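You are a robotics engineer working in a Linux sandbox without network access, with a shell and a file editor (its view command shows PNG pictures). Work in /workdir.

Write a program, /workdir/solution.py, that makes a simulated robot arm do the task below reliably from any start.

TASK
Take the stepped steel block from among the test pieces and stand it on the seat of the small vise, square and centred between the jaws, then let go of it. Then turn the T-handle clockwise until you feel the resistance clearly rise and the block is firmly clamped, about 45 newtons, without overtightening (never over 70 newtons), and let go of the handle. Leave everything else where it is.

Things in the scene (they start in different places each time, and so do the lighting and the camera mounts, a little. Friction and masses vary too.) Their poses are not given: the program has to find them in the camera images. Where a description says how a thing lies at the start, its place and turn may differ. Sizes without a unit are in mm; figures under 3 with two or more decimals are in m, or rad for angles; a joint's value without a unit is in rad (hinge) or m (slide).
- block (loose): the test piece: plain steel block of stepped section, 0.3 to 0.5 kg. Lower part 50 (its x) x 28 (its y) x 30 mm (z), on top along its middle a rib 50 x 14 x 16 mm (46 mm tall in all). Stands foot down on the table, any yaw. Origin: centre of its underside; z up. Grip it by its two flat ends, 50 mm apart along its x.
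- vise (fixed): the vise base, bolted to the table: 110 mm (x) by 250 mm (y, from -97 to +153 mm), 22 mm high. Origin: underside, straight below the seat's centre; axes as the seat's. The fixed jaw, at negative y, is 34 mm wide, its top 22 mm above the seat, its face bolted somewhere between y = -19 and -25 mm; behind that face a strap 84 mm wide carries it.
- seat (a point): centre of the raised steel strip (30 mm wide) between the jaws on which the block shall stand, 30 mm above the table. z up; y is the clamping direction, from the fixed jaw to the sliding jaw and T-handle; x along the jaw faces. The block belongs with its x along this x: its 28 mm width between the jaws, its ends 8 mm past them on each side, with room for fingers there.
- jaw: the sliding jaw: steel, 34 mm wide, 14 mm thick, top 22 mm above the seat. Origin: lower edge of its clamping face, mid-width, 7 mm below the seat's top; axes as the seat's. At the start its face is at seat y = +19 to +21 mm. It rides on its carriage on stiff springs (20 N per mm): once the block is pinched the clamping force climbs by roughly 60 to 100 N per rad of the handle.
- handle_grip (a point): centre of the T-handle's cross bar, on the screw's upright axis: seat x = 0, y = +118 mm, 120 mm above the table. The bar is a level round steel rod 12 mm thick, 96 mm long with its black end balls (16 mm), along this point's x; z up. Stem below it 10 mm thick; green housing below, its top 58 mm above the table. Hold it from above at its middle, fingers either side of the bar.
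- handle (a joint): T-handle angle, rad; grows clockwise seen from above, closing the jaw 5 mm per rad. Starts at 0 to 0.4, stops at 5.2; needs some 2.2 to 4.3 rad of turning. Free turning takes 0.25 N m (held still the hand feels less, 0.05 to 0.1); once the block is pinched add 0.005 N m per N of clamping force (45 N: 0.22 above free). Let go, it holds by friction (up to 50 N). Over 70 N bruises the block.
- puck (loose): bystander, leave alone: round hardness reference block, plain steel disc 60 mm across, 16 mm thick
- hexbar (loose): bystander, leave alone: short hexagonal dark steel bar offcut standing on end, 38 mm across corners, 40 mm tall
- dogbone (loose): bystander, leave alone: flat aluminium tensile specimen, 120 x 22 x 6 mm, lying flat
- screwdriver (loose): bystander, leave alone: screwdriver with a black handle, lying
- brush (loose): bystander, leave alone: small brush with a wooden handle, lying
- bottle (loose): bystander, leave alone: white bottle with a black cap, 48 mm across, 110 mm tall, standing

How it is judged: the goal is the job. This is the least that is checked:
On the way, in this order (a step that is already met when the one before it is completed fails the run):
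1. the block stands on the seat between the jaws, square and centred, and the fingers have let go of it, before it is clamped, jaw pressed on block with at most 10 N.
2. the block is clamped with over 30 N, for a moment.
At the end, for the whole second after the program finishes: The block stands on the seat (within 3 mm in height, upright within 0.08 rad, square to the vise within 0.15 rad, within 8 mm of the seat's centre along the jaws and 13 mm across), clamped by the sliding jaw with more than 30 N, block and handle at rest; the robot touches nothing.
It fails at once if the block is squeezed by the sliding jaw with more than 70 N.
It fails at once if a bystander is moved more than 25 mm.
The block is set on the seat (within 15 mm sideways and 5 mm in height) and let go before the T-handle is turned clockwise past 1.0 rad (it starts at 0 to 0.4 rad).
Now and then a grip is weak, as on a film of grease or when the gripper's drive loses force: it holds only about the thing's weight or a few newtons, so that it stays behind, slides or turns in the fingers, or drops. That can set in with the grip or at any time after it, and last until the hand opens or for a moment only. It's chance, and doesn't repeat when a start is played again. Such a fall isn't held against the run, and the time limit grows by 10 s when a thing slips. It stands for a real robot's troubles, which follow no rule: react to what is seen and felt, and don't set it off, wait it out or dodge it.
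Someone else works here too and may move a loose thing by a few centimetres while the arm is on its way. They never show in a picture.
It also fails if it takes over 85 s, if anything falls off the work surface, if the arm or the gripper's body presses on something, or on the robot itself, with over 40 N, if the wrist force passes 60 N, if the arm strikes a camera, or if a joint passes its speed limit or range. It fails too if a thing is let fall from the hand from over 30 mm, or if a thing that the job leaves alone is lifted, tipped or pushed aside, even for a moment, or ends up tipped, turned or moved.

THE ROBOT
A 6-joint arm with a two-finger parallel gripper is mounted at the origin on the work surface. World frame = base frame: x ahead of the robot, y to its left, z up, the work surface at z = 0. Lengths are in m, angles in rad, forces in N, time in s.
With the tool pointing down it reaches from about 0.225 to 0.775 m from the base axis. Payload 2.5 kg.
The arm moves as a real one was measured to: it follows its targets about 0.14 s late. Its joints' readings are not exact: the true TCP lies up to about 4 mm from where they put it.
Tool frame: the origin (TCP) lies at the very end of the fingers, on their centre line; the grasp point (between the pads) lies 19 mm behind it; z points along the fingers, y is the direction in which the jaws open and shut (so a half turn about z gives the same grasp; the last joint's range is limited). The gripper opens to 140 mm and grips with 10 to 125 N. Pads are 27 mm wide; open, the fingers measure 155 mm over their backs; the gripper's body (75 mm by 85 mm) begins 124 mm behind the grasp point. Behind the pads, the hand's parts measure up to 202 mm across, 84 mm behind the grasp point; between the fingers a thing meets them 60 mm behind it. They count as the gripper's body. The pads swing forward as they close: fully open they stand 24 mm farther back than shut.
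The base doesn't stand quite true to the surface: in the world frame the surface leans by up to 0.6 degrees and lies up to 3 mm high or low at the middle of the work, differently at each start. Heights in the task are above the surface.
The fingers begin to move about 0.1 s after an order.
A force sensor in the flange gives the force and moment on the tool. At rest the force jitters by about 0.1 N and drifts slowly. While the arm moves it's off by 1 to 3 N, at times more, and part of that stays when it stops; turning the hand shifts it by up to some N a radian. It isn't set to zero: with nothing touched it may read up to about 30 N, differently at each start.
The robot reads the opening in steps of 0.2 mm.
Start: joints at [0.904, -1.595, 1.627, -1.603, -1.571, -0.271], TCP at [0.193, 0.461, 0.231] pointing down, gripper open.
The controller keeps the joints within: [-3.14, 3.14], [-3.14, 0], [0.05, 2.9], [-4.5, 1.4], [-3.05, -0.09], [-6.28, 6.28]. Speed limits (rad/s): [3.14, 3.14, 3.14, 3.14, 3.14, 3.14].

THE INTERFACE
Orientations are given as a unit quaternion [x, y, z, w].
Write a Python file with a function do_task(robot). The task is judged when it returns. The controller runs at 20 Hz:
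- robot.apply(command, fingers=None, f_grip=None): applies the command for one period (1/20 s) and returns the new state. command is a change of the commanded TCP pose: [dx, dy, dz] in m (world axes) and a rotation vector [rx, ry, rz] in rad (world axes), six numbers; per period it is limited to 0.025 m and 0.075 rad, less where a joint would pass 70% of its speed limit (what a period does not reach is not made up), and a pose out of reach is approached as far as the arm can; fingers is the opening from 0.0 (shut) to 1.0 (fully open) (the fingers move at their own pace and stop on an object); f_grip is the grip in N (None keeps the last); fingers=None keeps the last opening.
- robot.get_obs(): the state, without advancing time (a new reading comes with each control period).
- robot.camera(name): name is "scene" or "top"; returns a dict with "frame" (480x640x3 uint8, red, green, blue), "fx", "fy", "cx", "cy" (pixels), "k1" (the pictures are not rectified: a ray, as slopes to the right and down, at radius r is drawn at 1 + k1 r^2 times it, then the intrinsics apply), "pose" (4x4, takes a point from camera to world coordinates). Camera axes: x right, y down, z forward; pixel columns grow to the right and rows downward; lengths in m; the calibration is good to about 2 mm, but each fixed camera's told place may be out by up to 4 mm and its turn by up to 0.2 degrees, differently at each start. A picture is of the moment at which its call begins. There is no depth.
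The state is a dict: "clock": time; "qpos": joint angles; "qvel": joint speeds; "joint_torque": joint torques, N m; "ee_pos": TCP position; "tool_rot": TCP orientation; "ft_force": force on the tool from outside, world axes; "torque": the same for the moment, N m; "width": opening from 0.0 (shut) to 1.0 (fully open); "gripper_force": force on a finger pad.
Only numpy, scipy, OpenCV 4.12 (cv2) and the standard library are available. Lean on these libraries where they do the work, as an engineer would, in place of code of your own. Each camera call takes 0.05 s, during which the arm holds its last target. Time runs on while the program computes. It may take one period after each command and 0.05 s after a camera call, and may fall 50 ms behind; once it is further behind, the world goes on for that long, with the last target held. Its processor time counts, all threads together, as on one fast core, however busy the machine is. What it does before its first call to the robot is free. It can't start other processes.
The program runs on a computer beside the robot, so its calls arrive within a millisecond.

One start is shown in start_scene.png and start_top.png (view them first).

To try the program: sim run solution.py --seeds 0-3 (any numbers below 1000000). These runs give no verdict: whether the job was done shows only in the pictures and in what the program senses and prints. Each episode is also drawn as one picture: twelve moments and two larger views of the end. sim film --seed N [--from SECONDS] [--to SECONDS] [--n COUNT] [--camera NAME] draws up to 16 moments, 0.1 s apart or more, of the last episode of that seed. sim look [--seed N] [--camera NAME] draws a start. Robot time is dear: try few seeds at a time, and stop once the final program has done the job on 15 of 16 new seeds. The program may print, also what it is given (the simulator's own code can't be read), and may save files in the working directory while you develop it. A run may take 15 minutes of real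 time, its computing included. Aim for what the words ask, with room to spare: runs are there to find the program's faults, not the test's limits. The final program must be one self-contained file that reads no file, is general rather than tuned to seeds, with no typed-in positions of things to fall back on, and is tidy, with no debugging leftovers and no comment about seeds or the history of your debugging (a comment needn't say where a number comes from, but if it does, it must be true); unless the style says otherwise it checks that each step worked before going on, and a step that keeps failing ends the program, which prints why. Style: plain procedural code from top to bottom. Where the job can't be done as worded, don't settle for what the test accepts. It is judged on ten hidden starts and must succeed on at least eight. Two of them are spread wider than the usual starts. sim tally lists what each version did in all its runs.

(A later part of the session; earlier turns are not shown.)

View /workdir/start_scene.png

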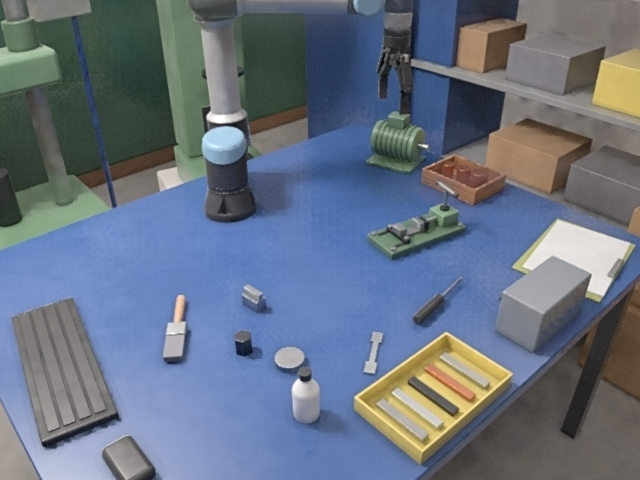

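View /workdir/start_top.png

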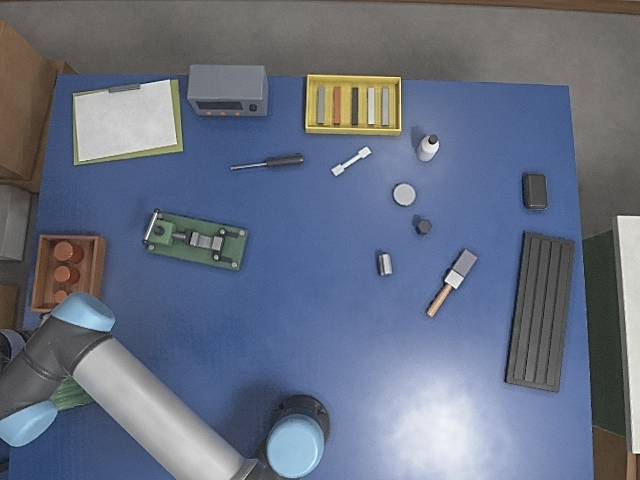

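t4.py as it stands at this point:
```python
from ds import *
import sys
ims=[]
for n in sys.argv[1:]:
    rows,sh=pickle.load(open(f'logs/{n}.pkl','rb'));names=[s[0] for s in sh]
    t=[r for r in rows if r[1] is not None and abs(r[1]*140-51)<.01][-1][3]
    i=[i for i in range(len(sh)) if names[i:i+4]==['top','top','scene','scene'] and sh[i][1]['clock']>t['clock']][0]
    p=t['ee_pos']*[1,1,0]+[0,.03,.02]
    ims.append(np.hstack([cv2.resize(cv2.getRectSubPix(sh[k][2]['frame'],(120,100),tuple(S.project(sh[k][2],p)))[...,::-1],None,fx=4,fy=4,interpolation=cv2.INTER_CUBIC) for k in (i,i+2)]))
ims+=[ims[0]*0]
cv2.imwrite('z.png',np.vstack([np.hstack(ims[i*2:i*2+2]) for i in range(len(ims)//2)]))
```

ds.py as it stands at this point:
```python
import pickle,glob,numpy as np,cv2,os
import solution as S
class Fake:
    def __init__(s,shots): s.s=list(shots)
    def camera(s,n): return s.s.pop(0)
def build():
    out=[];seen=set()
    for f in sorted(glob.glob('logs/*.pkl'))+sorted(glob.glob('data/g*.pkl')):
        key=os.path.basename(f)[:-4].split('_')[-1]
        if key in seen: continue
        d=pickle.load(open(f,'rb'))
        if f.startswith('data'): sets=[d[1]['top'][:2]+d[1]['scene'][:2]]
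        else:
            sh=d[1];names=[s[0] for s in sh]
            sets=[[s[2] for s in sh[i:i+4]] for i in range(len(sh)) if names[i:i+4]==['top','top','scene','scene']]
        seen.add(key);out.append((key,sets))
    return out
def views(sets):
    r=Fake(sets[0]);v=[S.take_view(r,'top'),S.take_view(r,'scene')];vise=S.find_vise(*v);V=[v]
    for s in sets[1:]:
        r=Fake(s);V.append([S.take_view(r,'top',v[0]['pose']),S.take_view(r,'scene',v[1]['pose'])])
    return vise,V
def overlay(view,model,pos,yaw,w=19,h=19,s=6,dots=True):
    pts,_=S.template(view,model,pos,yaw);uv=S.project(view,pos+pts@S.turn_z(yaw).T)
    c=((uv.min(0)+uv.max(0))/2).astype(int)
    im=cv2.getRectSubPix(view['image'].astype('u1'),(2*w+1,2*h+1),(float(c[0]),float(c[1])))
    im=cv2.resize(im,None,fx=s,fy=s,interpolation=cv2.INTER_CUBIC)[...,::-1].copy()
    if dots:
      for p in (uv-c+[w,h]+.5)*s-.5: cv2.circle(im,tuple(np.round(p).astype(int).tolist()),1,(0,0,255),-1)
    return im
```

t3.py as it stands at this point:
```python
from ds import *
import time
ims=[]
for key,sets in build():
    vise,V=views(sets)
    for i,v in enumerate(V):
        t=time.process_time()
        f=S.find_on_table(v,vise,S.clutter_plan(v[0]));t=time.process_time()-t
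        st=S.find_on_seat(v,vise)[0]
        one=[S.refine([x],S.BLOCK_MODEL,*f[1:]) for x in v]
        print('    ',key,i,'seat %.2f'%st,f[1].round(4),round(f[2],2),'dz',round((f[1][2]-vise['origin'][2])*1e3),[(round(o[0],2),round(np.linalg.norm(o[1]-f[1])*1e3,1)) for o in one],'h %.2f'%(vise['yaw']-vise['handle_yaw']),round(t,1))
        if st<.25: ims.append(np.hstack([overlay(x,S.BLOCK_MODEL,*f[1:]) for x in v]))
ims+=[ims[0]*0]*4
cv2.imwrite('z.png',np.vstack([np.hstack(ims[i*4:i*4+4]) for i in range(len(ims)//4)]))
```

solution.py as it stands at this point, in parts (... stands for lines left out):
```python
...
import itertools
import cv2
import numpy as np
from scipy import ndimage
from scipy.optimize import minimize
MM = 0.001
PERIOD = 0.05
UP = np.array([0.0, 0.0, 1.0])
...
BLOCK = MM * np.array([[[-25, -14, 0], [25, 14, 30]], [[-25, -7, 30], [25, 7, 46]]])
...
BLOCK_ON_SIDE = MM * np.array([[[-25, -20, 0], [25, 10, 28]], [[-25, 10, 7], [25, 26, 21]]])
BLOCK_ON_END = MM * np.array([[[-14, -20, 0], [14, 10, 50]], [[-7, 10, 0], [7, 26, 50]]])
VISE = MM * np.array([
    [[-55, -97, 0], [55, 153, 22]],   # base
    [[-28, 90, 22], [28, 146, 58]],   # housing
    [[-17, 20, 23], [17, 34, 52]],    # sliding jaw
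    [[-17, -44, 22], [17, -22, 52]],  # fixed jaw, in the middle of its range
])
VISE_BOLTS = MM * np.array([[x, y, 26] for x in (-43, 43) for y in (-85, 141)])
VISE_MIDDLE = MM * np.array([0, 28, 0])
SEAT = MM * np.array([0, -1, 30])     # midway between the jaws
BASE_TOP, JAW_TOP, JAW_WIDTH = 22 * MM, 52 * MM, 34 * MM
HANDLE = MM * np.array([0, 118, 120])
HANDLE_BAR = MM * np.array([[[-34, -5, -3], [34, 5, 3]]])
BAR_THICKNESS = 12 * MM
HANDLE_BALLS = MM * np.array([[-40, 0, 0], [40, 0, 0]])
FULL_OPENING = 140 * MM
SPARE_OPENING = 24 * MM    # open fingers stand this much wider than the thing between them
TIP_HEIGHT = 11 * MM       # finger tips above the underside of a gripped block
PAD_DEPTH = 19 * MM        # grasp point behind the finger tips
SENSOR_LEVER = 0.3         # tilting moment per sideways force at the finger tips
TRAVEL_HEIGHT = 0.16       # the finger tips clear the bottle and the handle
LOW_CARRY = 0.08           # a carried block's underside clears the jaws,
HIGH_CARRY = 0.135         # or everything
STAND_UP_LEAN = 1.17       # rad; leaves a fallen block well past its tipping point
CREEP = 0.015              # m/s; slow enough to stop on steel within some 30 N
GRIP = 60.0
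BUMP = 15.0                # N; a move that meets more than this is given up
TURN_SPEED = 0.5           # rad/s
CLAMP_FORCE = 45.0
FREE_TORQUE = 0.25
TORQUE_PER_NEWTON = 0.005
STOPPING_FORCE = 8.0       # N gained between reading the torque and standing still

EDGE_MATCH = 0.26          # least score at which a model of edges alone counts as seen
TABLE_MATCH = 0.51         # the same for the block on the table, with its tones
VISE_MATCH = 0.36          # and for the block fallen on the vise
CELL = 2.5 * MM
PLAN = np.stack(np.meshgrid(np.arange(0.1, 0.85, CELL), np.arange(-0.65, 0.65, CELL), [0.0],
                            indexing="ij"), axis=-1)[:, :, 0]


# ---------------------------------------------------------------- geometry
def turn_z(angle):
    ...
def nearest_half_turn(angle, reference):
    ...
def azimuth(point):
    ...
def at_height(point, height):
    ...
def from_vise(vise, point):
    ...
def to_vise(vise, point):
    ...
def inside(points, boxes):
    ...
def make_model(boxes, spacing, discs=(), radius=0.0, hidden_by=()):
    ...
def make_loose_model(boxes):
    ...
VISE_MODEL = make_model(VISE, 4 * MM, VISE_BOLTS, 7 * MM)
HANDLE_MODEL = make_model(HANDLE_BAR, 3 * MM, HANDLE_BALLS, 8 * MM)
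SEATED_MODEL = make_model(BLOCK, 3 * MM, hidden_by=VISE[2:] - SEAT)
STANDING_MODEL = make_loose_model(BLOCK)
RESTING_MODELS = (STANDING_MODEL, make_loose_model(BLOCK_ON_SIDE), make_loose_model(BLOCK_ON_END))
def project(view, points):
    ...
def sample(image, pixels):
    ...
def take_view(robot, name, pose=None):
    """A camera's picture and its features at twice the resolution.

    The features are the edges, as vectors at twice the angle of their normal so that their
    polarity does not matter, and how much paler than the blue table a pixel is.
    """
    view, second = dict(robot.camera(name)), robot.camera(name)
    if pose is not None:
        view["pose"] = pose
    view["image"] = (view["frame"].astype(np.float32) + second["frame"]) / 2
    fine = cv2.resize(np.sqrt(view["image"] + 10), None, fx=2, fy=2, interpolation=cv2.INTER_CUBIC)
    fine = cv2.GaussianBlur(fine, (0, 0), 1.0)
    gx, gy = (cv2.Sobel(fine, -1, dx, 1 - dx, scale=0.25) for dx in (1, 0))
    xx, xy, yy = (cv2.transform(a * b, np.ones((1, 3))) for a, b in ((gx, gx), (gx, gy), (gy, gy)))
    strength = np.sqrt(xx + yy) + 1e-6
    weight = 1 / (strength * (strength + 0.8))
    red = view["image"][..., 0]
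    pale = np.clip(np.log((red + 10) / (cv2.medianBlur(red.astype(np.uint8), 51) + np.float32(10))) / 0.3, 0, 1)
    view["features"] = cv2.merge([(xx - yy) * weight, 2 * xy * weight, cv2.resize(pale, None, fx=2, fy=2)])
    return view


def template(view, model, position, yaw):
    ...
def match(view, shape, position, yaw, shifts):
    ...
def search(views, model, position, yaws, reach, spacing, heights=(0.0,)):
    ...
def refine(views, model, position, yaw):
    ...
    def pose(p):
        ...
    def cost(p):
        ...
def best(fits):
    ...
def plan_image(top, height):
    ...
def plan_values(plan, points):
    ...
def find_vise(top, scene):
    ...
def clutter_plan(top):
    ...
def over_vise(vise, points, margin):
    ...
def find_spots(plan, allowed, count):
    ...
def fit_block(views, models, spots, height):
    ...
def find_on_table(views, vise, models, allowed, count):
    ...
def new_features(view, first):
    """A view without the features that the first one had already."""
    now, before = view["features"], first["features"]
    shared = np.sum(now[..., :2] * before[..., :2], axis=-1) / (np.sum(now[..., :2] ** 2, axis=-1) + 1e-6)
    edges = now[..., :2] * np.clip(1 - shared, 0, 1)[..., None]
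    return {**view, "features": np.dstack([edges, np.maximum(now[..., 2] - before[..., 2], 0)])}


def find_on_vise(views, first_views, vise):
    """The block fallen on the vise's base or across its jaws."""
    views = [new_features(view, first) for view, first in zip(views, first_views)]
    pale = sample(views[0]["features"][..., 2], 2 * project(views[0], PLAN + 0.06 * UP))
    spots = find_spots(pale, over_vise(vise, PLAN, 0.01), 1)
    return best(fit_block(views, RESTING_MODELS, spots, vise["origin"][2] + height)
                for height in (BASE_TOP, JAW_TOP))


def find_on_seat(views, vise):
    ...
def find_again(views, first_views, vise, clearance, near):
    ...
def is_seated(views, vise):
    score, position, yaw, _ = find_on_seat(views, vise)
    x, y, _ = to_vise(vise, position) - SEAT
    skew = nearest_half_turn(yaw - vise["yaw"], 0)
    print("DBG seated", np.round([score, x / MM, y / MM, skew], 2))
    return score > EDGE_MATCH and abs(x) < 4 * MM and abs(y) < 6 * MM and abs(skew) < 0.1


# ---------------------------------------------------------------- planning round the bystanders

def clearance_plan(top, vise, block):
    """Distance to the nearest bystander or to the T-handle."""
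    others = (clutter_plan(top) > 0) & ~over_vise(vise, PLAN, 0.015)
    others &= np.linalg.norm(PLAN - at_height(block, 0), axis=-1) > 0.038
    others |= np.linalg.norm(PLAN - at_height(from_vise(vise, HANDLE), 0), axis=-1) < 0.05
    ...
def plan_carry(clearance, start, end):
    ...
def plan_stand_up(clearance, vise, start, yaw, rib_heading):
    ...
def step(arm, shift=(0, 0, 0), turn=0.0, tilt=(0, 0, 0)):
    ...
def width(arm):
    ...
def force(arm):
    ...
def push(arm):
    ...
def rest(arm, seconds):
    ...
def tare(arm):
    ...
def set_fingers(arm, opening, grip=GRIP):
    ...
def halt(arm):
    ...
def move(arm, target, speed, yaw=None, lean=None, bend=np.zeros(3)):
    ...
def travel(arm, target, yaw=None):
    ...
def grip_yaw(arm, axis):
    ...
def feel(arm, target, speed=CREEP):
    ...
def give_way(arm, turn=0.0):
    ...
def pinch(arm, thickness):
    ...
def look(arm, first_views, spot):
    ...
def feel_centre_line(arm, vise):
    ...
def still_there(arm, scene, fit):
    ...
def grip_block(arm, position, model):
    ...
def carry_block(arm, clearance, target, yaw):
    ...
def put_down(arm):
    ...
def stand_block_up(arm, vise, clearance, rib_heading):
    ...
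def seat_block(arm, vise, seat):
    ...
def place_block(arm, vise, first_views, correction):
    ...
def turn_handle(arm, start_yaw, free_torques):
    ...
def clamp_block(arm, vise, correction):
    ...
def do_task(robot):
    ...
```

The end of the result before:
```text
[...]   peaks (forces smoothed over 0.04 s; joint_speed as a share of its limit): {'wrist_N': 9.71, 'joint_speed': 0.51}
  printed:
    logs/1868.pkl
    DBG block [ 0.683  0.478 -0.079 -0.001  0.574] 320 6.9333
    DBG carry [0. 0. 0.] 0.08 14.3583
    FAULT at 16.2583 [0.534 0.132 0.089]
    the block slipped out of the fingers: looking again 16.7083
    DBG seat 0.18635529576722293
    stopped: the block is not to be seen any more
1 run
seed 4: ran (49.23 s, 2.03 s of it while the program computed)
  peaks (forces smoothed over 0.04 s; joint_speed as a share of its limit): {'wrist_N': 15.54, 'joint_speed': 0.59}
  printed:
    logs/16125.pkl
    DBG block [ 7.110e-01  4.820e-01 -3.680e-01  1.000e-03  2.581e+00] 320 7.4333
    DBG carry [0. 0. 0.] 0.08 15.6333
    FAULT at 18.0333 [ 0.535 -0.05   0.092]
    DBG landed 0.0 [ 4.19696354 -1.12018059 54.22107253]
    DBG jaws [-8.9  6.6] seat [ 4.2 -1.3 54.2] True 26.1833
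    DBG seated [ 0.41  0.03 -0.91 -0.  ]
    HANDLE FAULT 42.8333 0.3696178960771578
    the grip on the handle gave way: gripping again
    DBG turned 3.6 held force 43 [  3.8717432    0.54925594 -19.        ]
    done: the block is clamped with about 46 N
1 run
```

```bash
cd /workdir; python3 t4.py 1868 4683 10506 5920; sim tally | tail -3
```

View /workdir/z.png

```text
version 6, dev.py: 4 runs, on seeds 4-7; peak wrist force 51 N, highest fall 48 mm, largest shift of a thing to be left alone 0 mm
version 7, dev.py: 5 runs, on seeds 1,4,10-12; peak wrist force 21 N, highest fall 35 mm, largest shift of a thing to be left alone 0 mm
The program as it stands hasn't run.
```

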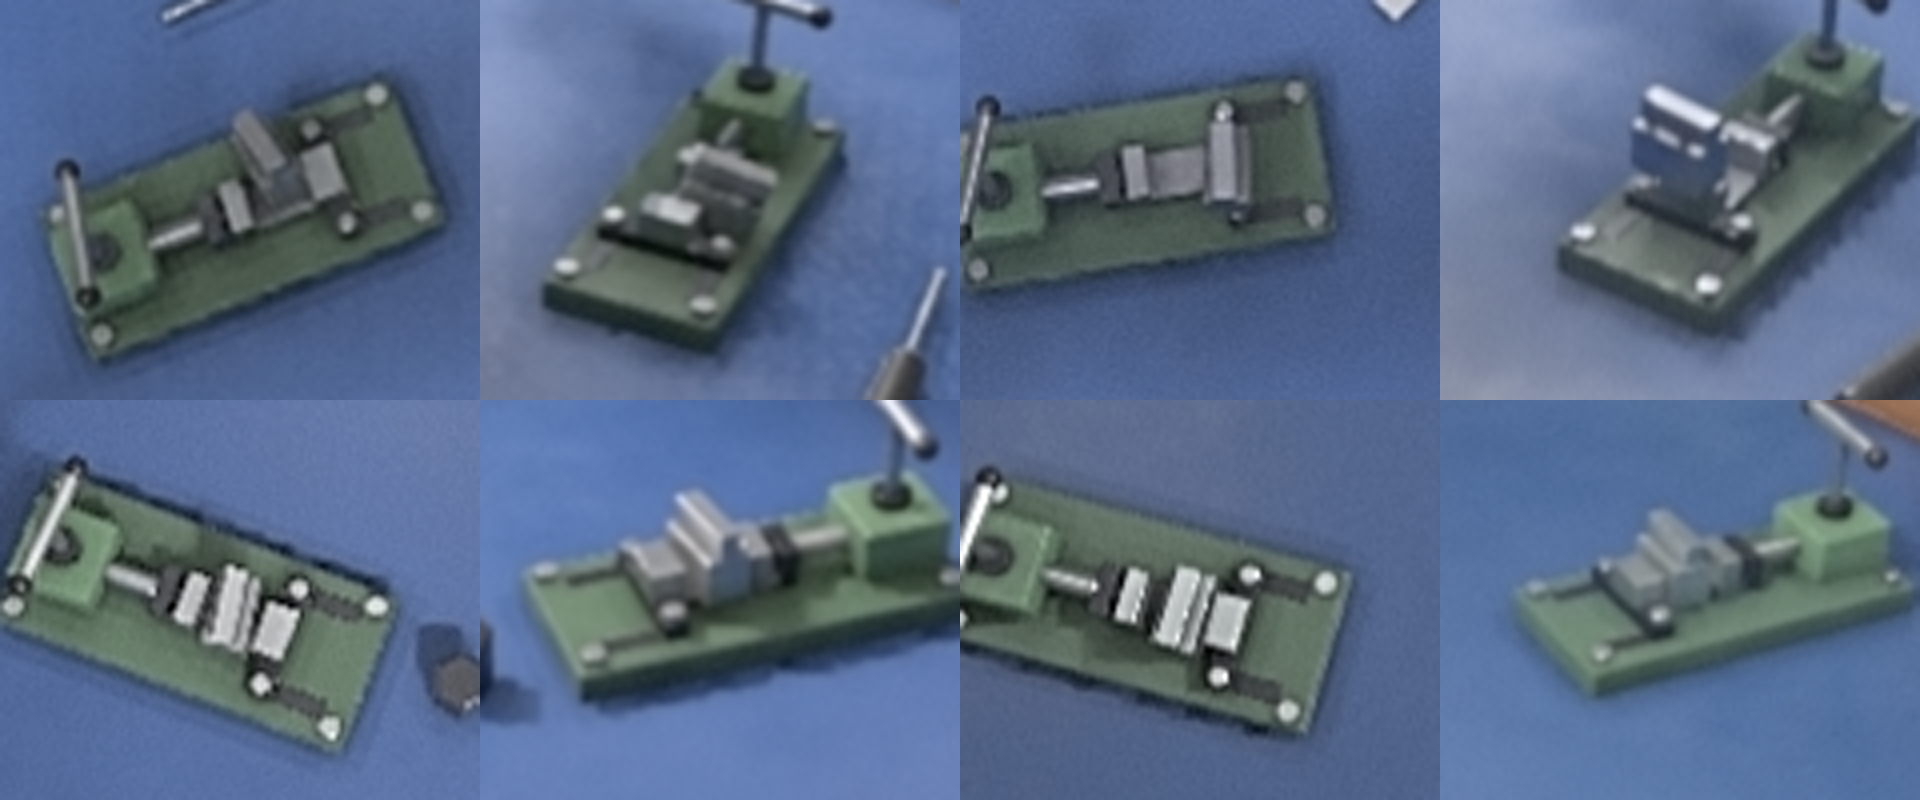

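```bash
cd /workdir; cat > t6.py <<'E'
from ds import *
MM=.001
ims=[]
for key,sets in build():
    if len(sets)<2: continue
    vise,V=views(sets);out=[]
    for v in V:
        for vv in (v,[S.new_features(a,b) for a,b in zip(v,V[0])]):
            _,p,y=S.search(vv,S.SEATED_MODEL,S.from_vise(vise,S.SEAT),vise['yaw']+np.arange(-.3,.31,.05),.03,.002,(-.004,0))
            f=S.refine(vv,S.SEATED_MODEL,p,y);out.append('%.2f %s'%(f[0],((S.to_vise(vise,f[1])-S.SEAT)*1e3).round()))
        if key=='1868': ims+=[overlay(x,S.SEATED_MODEL,*f[1:],25,25,8) for x in v]
    print(key,out)
cv2.imwrite('z.png',np.hstack(ims))
E
OMP_NUM_THREADS=1 python3 t6.py
```

View /workdir/z.png

```text
10506 ['0.21 [-14. -34.  -4.]', '0.00 [-32.  -2.  -4.]', '0.44 [ 0.  2. -4.]', '0.35 [ 0.  2. -4.]', '0.40 [1. 2. 0.]', '0.32 [-0.  2.  0.]']
16125 ['0.17 [ 4. 26.  0.]', '0.00 [-27.  -1.   0.]', '0.41 [-0. -1.  0.]', '0.33 [-0. -1.  0.]']
1868 ['0.17 [ 4. -8. -4.]', '0.00 [  8. -24.  -4.]', '0.25 [28. -2. -4.]', '0.23 [30. -1.  0.]']
2875 ['0.18 [ 4. 24. -4.]', '0.00 [-22. -30.  -4.]', '0.18 [ 4. 25. -4.]', '0.01 [-23. -30.   0.]', '0.18 [ 4. 24. -4.]', '0.01 [-5. 29.  0.]', '0.37 [-1. -6. -4.]', '0.34 [-1. -7.  0.]', '0.38 [ 0. -3.  0.]', '0.30 [ 0. -2.  0.]']
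375 ['0.18 [ 2. 25.  0.]', '0.00 [-25.   3.   0.]', '0.17 [ 4. -9. -4.]', '0.07 [ -5. -15.  -4.]', '0.42 [ 0.  2. -4.]', '0.31 [ 1.  1. -4.]']
3782 ['0.20 [-1. 29.  0.]', '0.00 [-27.  -4.   0.]', '0.18 [ 3. 25.  0.]', '0.01 [-25.  22.   0.]', '0.20 [-1. 29.  0.]', '0.01 [-21.  -9.   0.]', '0.37 [ 0. -0. -4.]', '0.29 [-0.  2. -4.]']
4683 ['0.17 [11. -8.  0.]', '0.00 [-24.  35.  -4.]', '0.22 [-28.  -7.   0.]', '0.20 [-28.  -6.   0.]', '0.43 [ 0. -1.  0.]', '0.35 [-0. -1.  0.]']
538 ['0.20 [ 4. 26.  0.]', '0.00 [-25. -20.  -4.]', '0.20 [ 4. 26.  0.]', '0.01 [ 4. 32.  0.]', '0.38 [-1.  2.  0.]', '0.30 [-1.  2.  0.]']
5920 ['0.15 [ 4. 26.  0.]', '0.00 [-25.  -3.   0.]', '0.41 [-1. -6.  0.]', '0.35 [-1. -7.  0.]', '0.42 [-1. -1.  0.]', '0.34 [-1. -0.  0.]']
6383 ['0.17 [-1. 29.  0.]', '0.00 [-27.  20.   0.]', '0.16 [ 2. 26.  0.]', '0.03 [-32.   9.   0.]', '0.36 [-0.  1.  0.]', '0.28 [0. 1. 0.]']
6784 ['0.16 [ 4. 26.  0.]', '0.00 [-28. -29.   0.]', '0.15 [ 4. 26.  0.]', '0.06 [-34.  26.   0.]', '0.17 [ 4. 26.  0.]', '0.01 [ 5. 29. -4.]', '0.17 [ 4. 26.  0.]', '0.02 [10. 30.  0.]', '0.39 [0. 1. 0.]', '0.32 [-1.  0.  0.]']
6908 ['0.20 [ 4. 23. -4.]', '0.00 [  8. -27.  -4.]', '0.19 [ 4. 23. -4.]', '0.01 [-21. -22.   0.]', '0.41 [-0. -2.  0.]', '0.34 [-1.  0.  0.]']
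```

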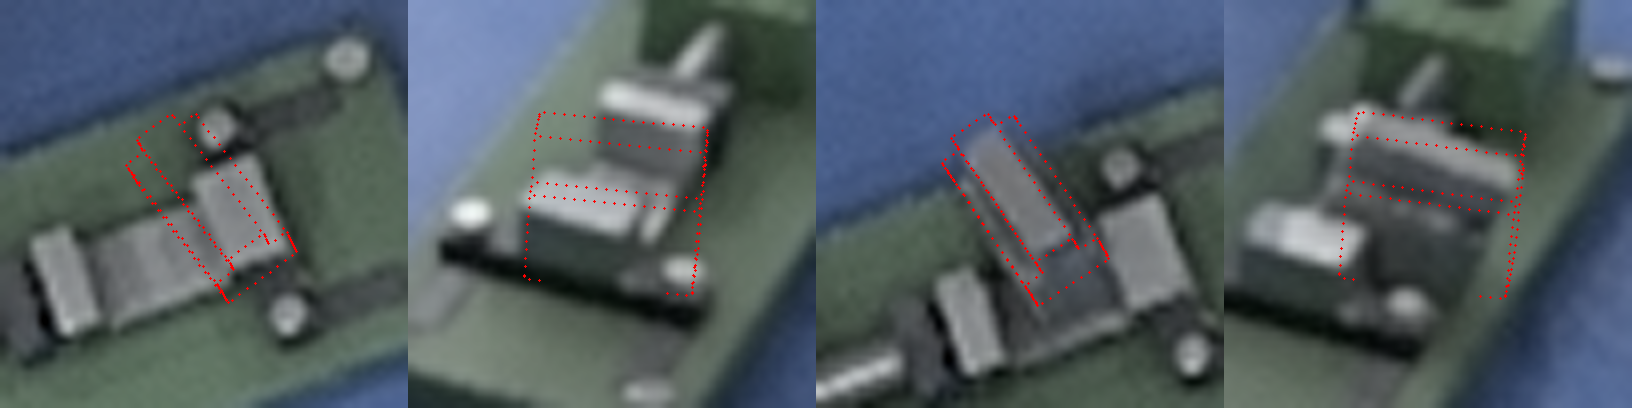

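```bash
cd /workdir; python3 - <<'E'
s=open('solution.py').read()
def rep(a,b):
    global s
    assert s.count(a)==1,a
    s=s.replace(a,b)
i=s.index('def find_on_vise');j=s.index('# ---------------------------------------------------------------- planning')
s=s[:i]+'''def find_on_seat(views, vise, reach):
    _, position, yaw = search(views, SEATED_MODEL, from_vise(vise, SEAT), vise["yaw"] + np.arange(-0.3, 0.31, 0.05),
                              reach, 1.5 * MM)
    return refine(views, SEATED_MODEL, position, yaw)


def find_on_vise(views, first_views, vise):
    """The block between the jaws, on top of them or on the vise's base."""
    views = [new_features(view, first) for view, first in zip(views, first_views)]
    pale = sample(views[0]["features"][..., 2], 2 * project(views[0], PLAN + 0.06 * UP))
    spots = find_spots(pale, over_vise(vise, PLAN, 0.01), 1)
    fits = [fit_block(views, RESTING_MODELS, spots, vise["origin"][2] + height) for height in (BASE_TOP, JAW_TOP)]
    score, position, yaw = find_on_seat(views, vise, 0.03)
    return best([*fits, (score + TONE_SHARE, position, yaw, SEATED_MODEL)])


def find_again(views, first_views, vise, clearance, near):
    """The block, whichever way up it has come to rest near some place, as (score, position, yaw, model)."""
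    allowed = (np.linalg.norm(PLAN - at_height(near, 0), axis=-1) < 0.25) & (clearance > 5 * MM)
    fit = find_on_table(views, vise, RESTING_MODELS, allowed, 3)
    if fit[0] < TABLE_MATCH:
        fit = find_on_vise(views, first_views, vise)
        if fit[0] < VISE_MATCH:
            raise RuntimeError("the block is not to be seen any more")
    return fit


def is_seated(views, vise):
    score, position, yaw = find_on_seat(views, vise, 0.012)
    x, y, _ = to_vise(vise, position) - SEAT
    skew = nearest_half_turn(yaw - vise["yaw"], 0)
    print("DBG seated", np.round([score, x / MM, y / MM, skew], 2))
    return score > EDGE_MATCH and abs(x) < 4 * MM and abs(y) < 6 * MM and abs(skew) < 0.1


'''+s[j:]
rep("TABLE_MATCH = 0.51","TABLE_MATCH = 0.48")
rep("VISE_MATCH = 0.36          # and for the block fallen on the vise","""VISE_MATCH = 0.33          # and for the block fallen on the vise
TONE_SHARE = 0.15          # about what tones add to a score there""")
rep('''    red = view["image"][..., 0]
''','''    red, _, blue = cv2.split(view["image"])
''')
rep('''    view["features"] = cv2.merge''','''    pale[red > 1.35 * blue] = 0  # wood and paint
    view["features"] = cv2.merge''')
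open('solution.py','w').write(s)
E
cat > t3.py <<'E'
from ds import *
for key,sets in build():
    vise,V=views(sets);print(key,end=' ')
    f=S.find_on_table(V[0],vise,[S.STANDING_MODEL],True,16)
    if key in('1868','4683','5920','16125'):
        c=S.clearance_plan(V[0][0],vise,f[1]);g=S.find_again(V[1],V[0],vise,c,vise['origin']);print('   again',round(g[0],2),(S.to_vise(vise,g[1])*1e3).round())
E
OMP_NUM_THREADS=1 python3 t3.py
```

```text
10506 DBG fits -0.001 [(0.72, 320), (0.41, 320), (0.33, 320)]
16125 DBG fits 0.001 [(0.71, 320), (0.35, 320), (0.34, 320)]
DBG fits 0.001 []
DBG fits 0.023 [(0.45, 320), (0.25, 320), (0.19, 320)]
DBG fits 0.053 [(0.27, 320), (0.26, 320), (0.19, 320)]
   again 0.48 [ 0. -2. 30.]
1868 DBG fits -0.001 [(0.68, 320), (0.36, 320), (0.33, 320)]
DBG fits -0.001 []
DBG fits 0.021 [(0.33, 320), (0.33, 320), (0.27, 320)]
DBG fits 0.051 [(0.25, 320), (0.22, 320), (0.14, 320)]
   again 0.39 [26. -3. 30.]
2875 DBG fits 0.0 [(0.7, 320), (0.32, 320), (0.35, 320)]
375 DBG fits -0.001 [(0.63, 320), (0.45, 320), (0.33, 320)]
3782 DBG fits 0.001 [(0.7, 320), (0.34, 320), (0.32, 320)]
4683 DBG fits 0.0 [(0.84, 320), (0.36, 320), (0.35, 320)]
DBG fits 0.0 []
DBG fits 0.022 [(0.28, 320), (0.2, 320), (0.14, 320)]
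DBG fits 0.052 [(0.48, 320), (0.29, 320), (0.25, 320)]
   again 0.48 [-12. -34.  52.]
538 DBG fits 0.001 [(0.64, 320), (0.42, 320), (0.33, 320)]
5920 DBG fits -0.002 [(0.76, 320), (0.42, 320), (0.37, 320)]
DBG fits -0.002 [(0.21, 320), (0.25, 320), (0.19, 320)]
DBG fits 0.02 [(0.49, 320), (0.28, 320), (0.23, 320)]
DBG fits 0.05 [(0.26, 320), (0.21, 320), (0.15, 320)]
   again 0.5 [-1. -8. 30.]
6383 DBG fits -0.0 [(0.72, 320), (0.4, 320), (0.34, 320)]
6784 DBG fits 0.0 [(0.83, 320), (0.44, 320), (0.39, 320)]
6908 DBG fits 0.001 [(0.87, 320), (0.36, 320), (0.33, 320)]
7154 DBG fits 0.003 [(0.71, 320), (0.31, 320), (0.29, 320)]
3718 DBG fits 0.0 [(0.77, 320), (0.39, 320), (0.39, 320)]
8706 DBG fits -0.0 [(0.7, 320), (0.38, 320), (0.4, 320)]
2834 DBG fits -0.001 [(0.72, 320), (0.38, 320), (0.32, 320)]
```

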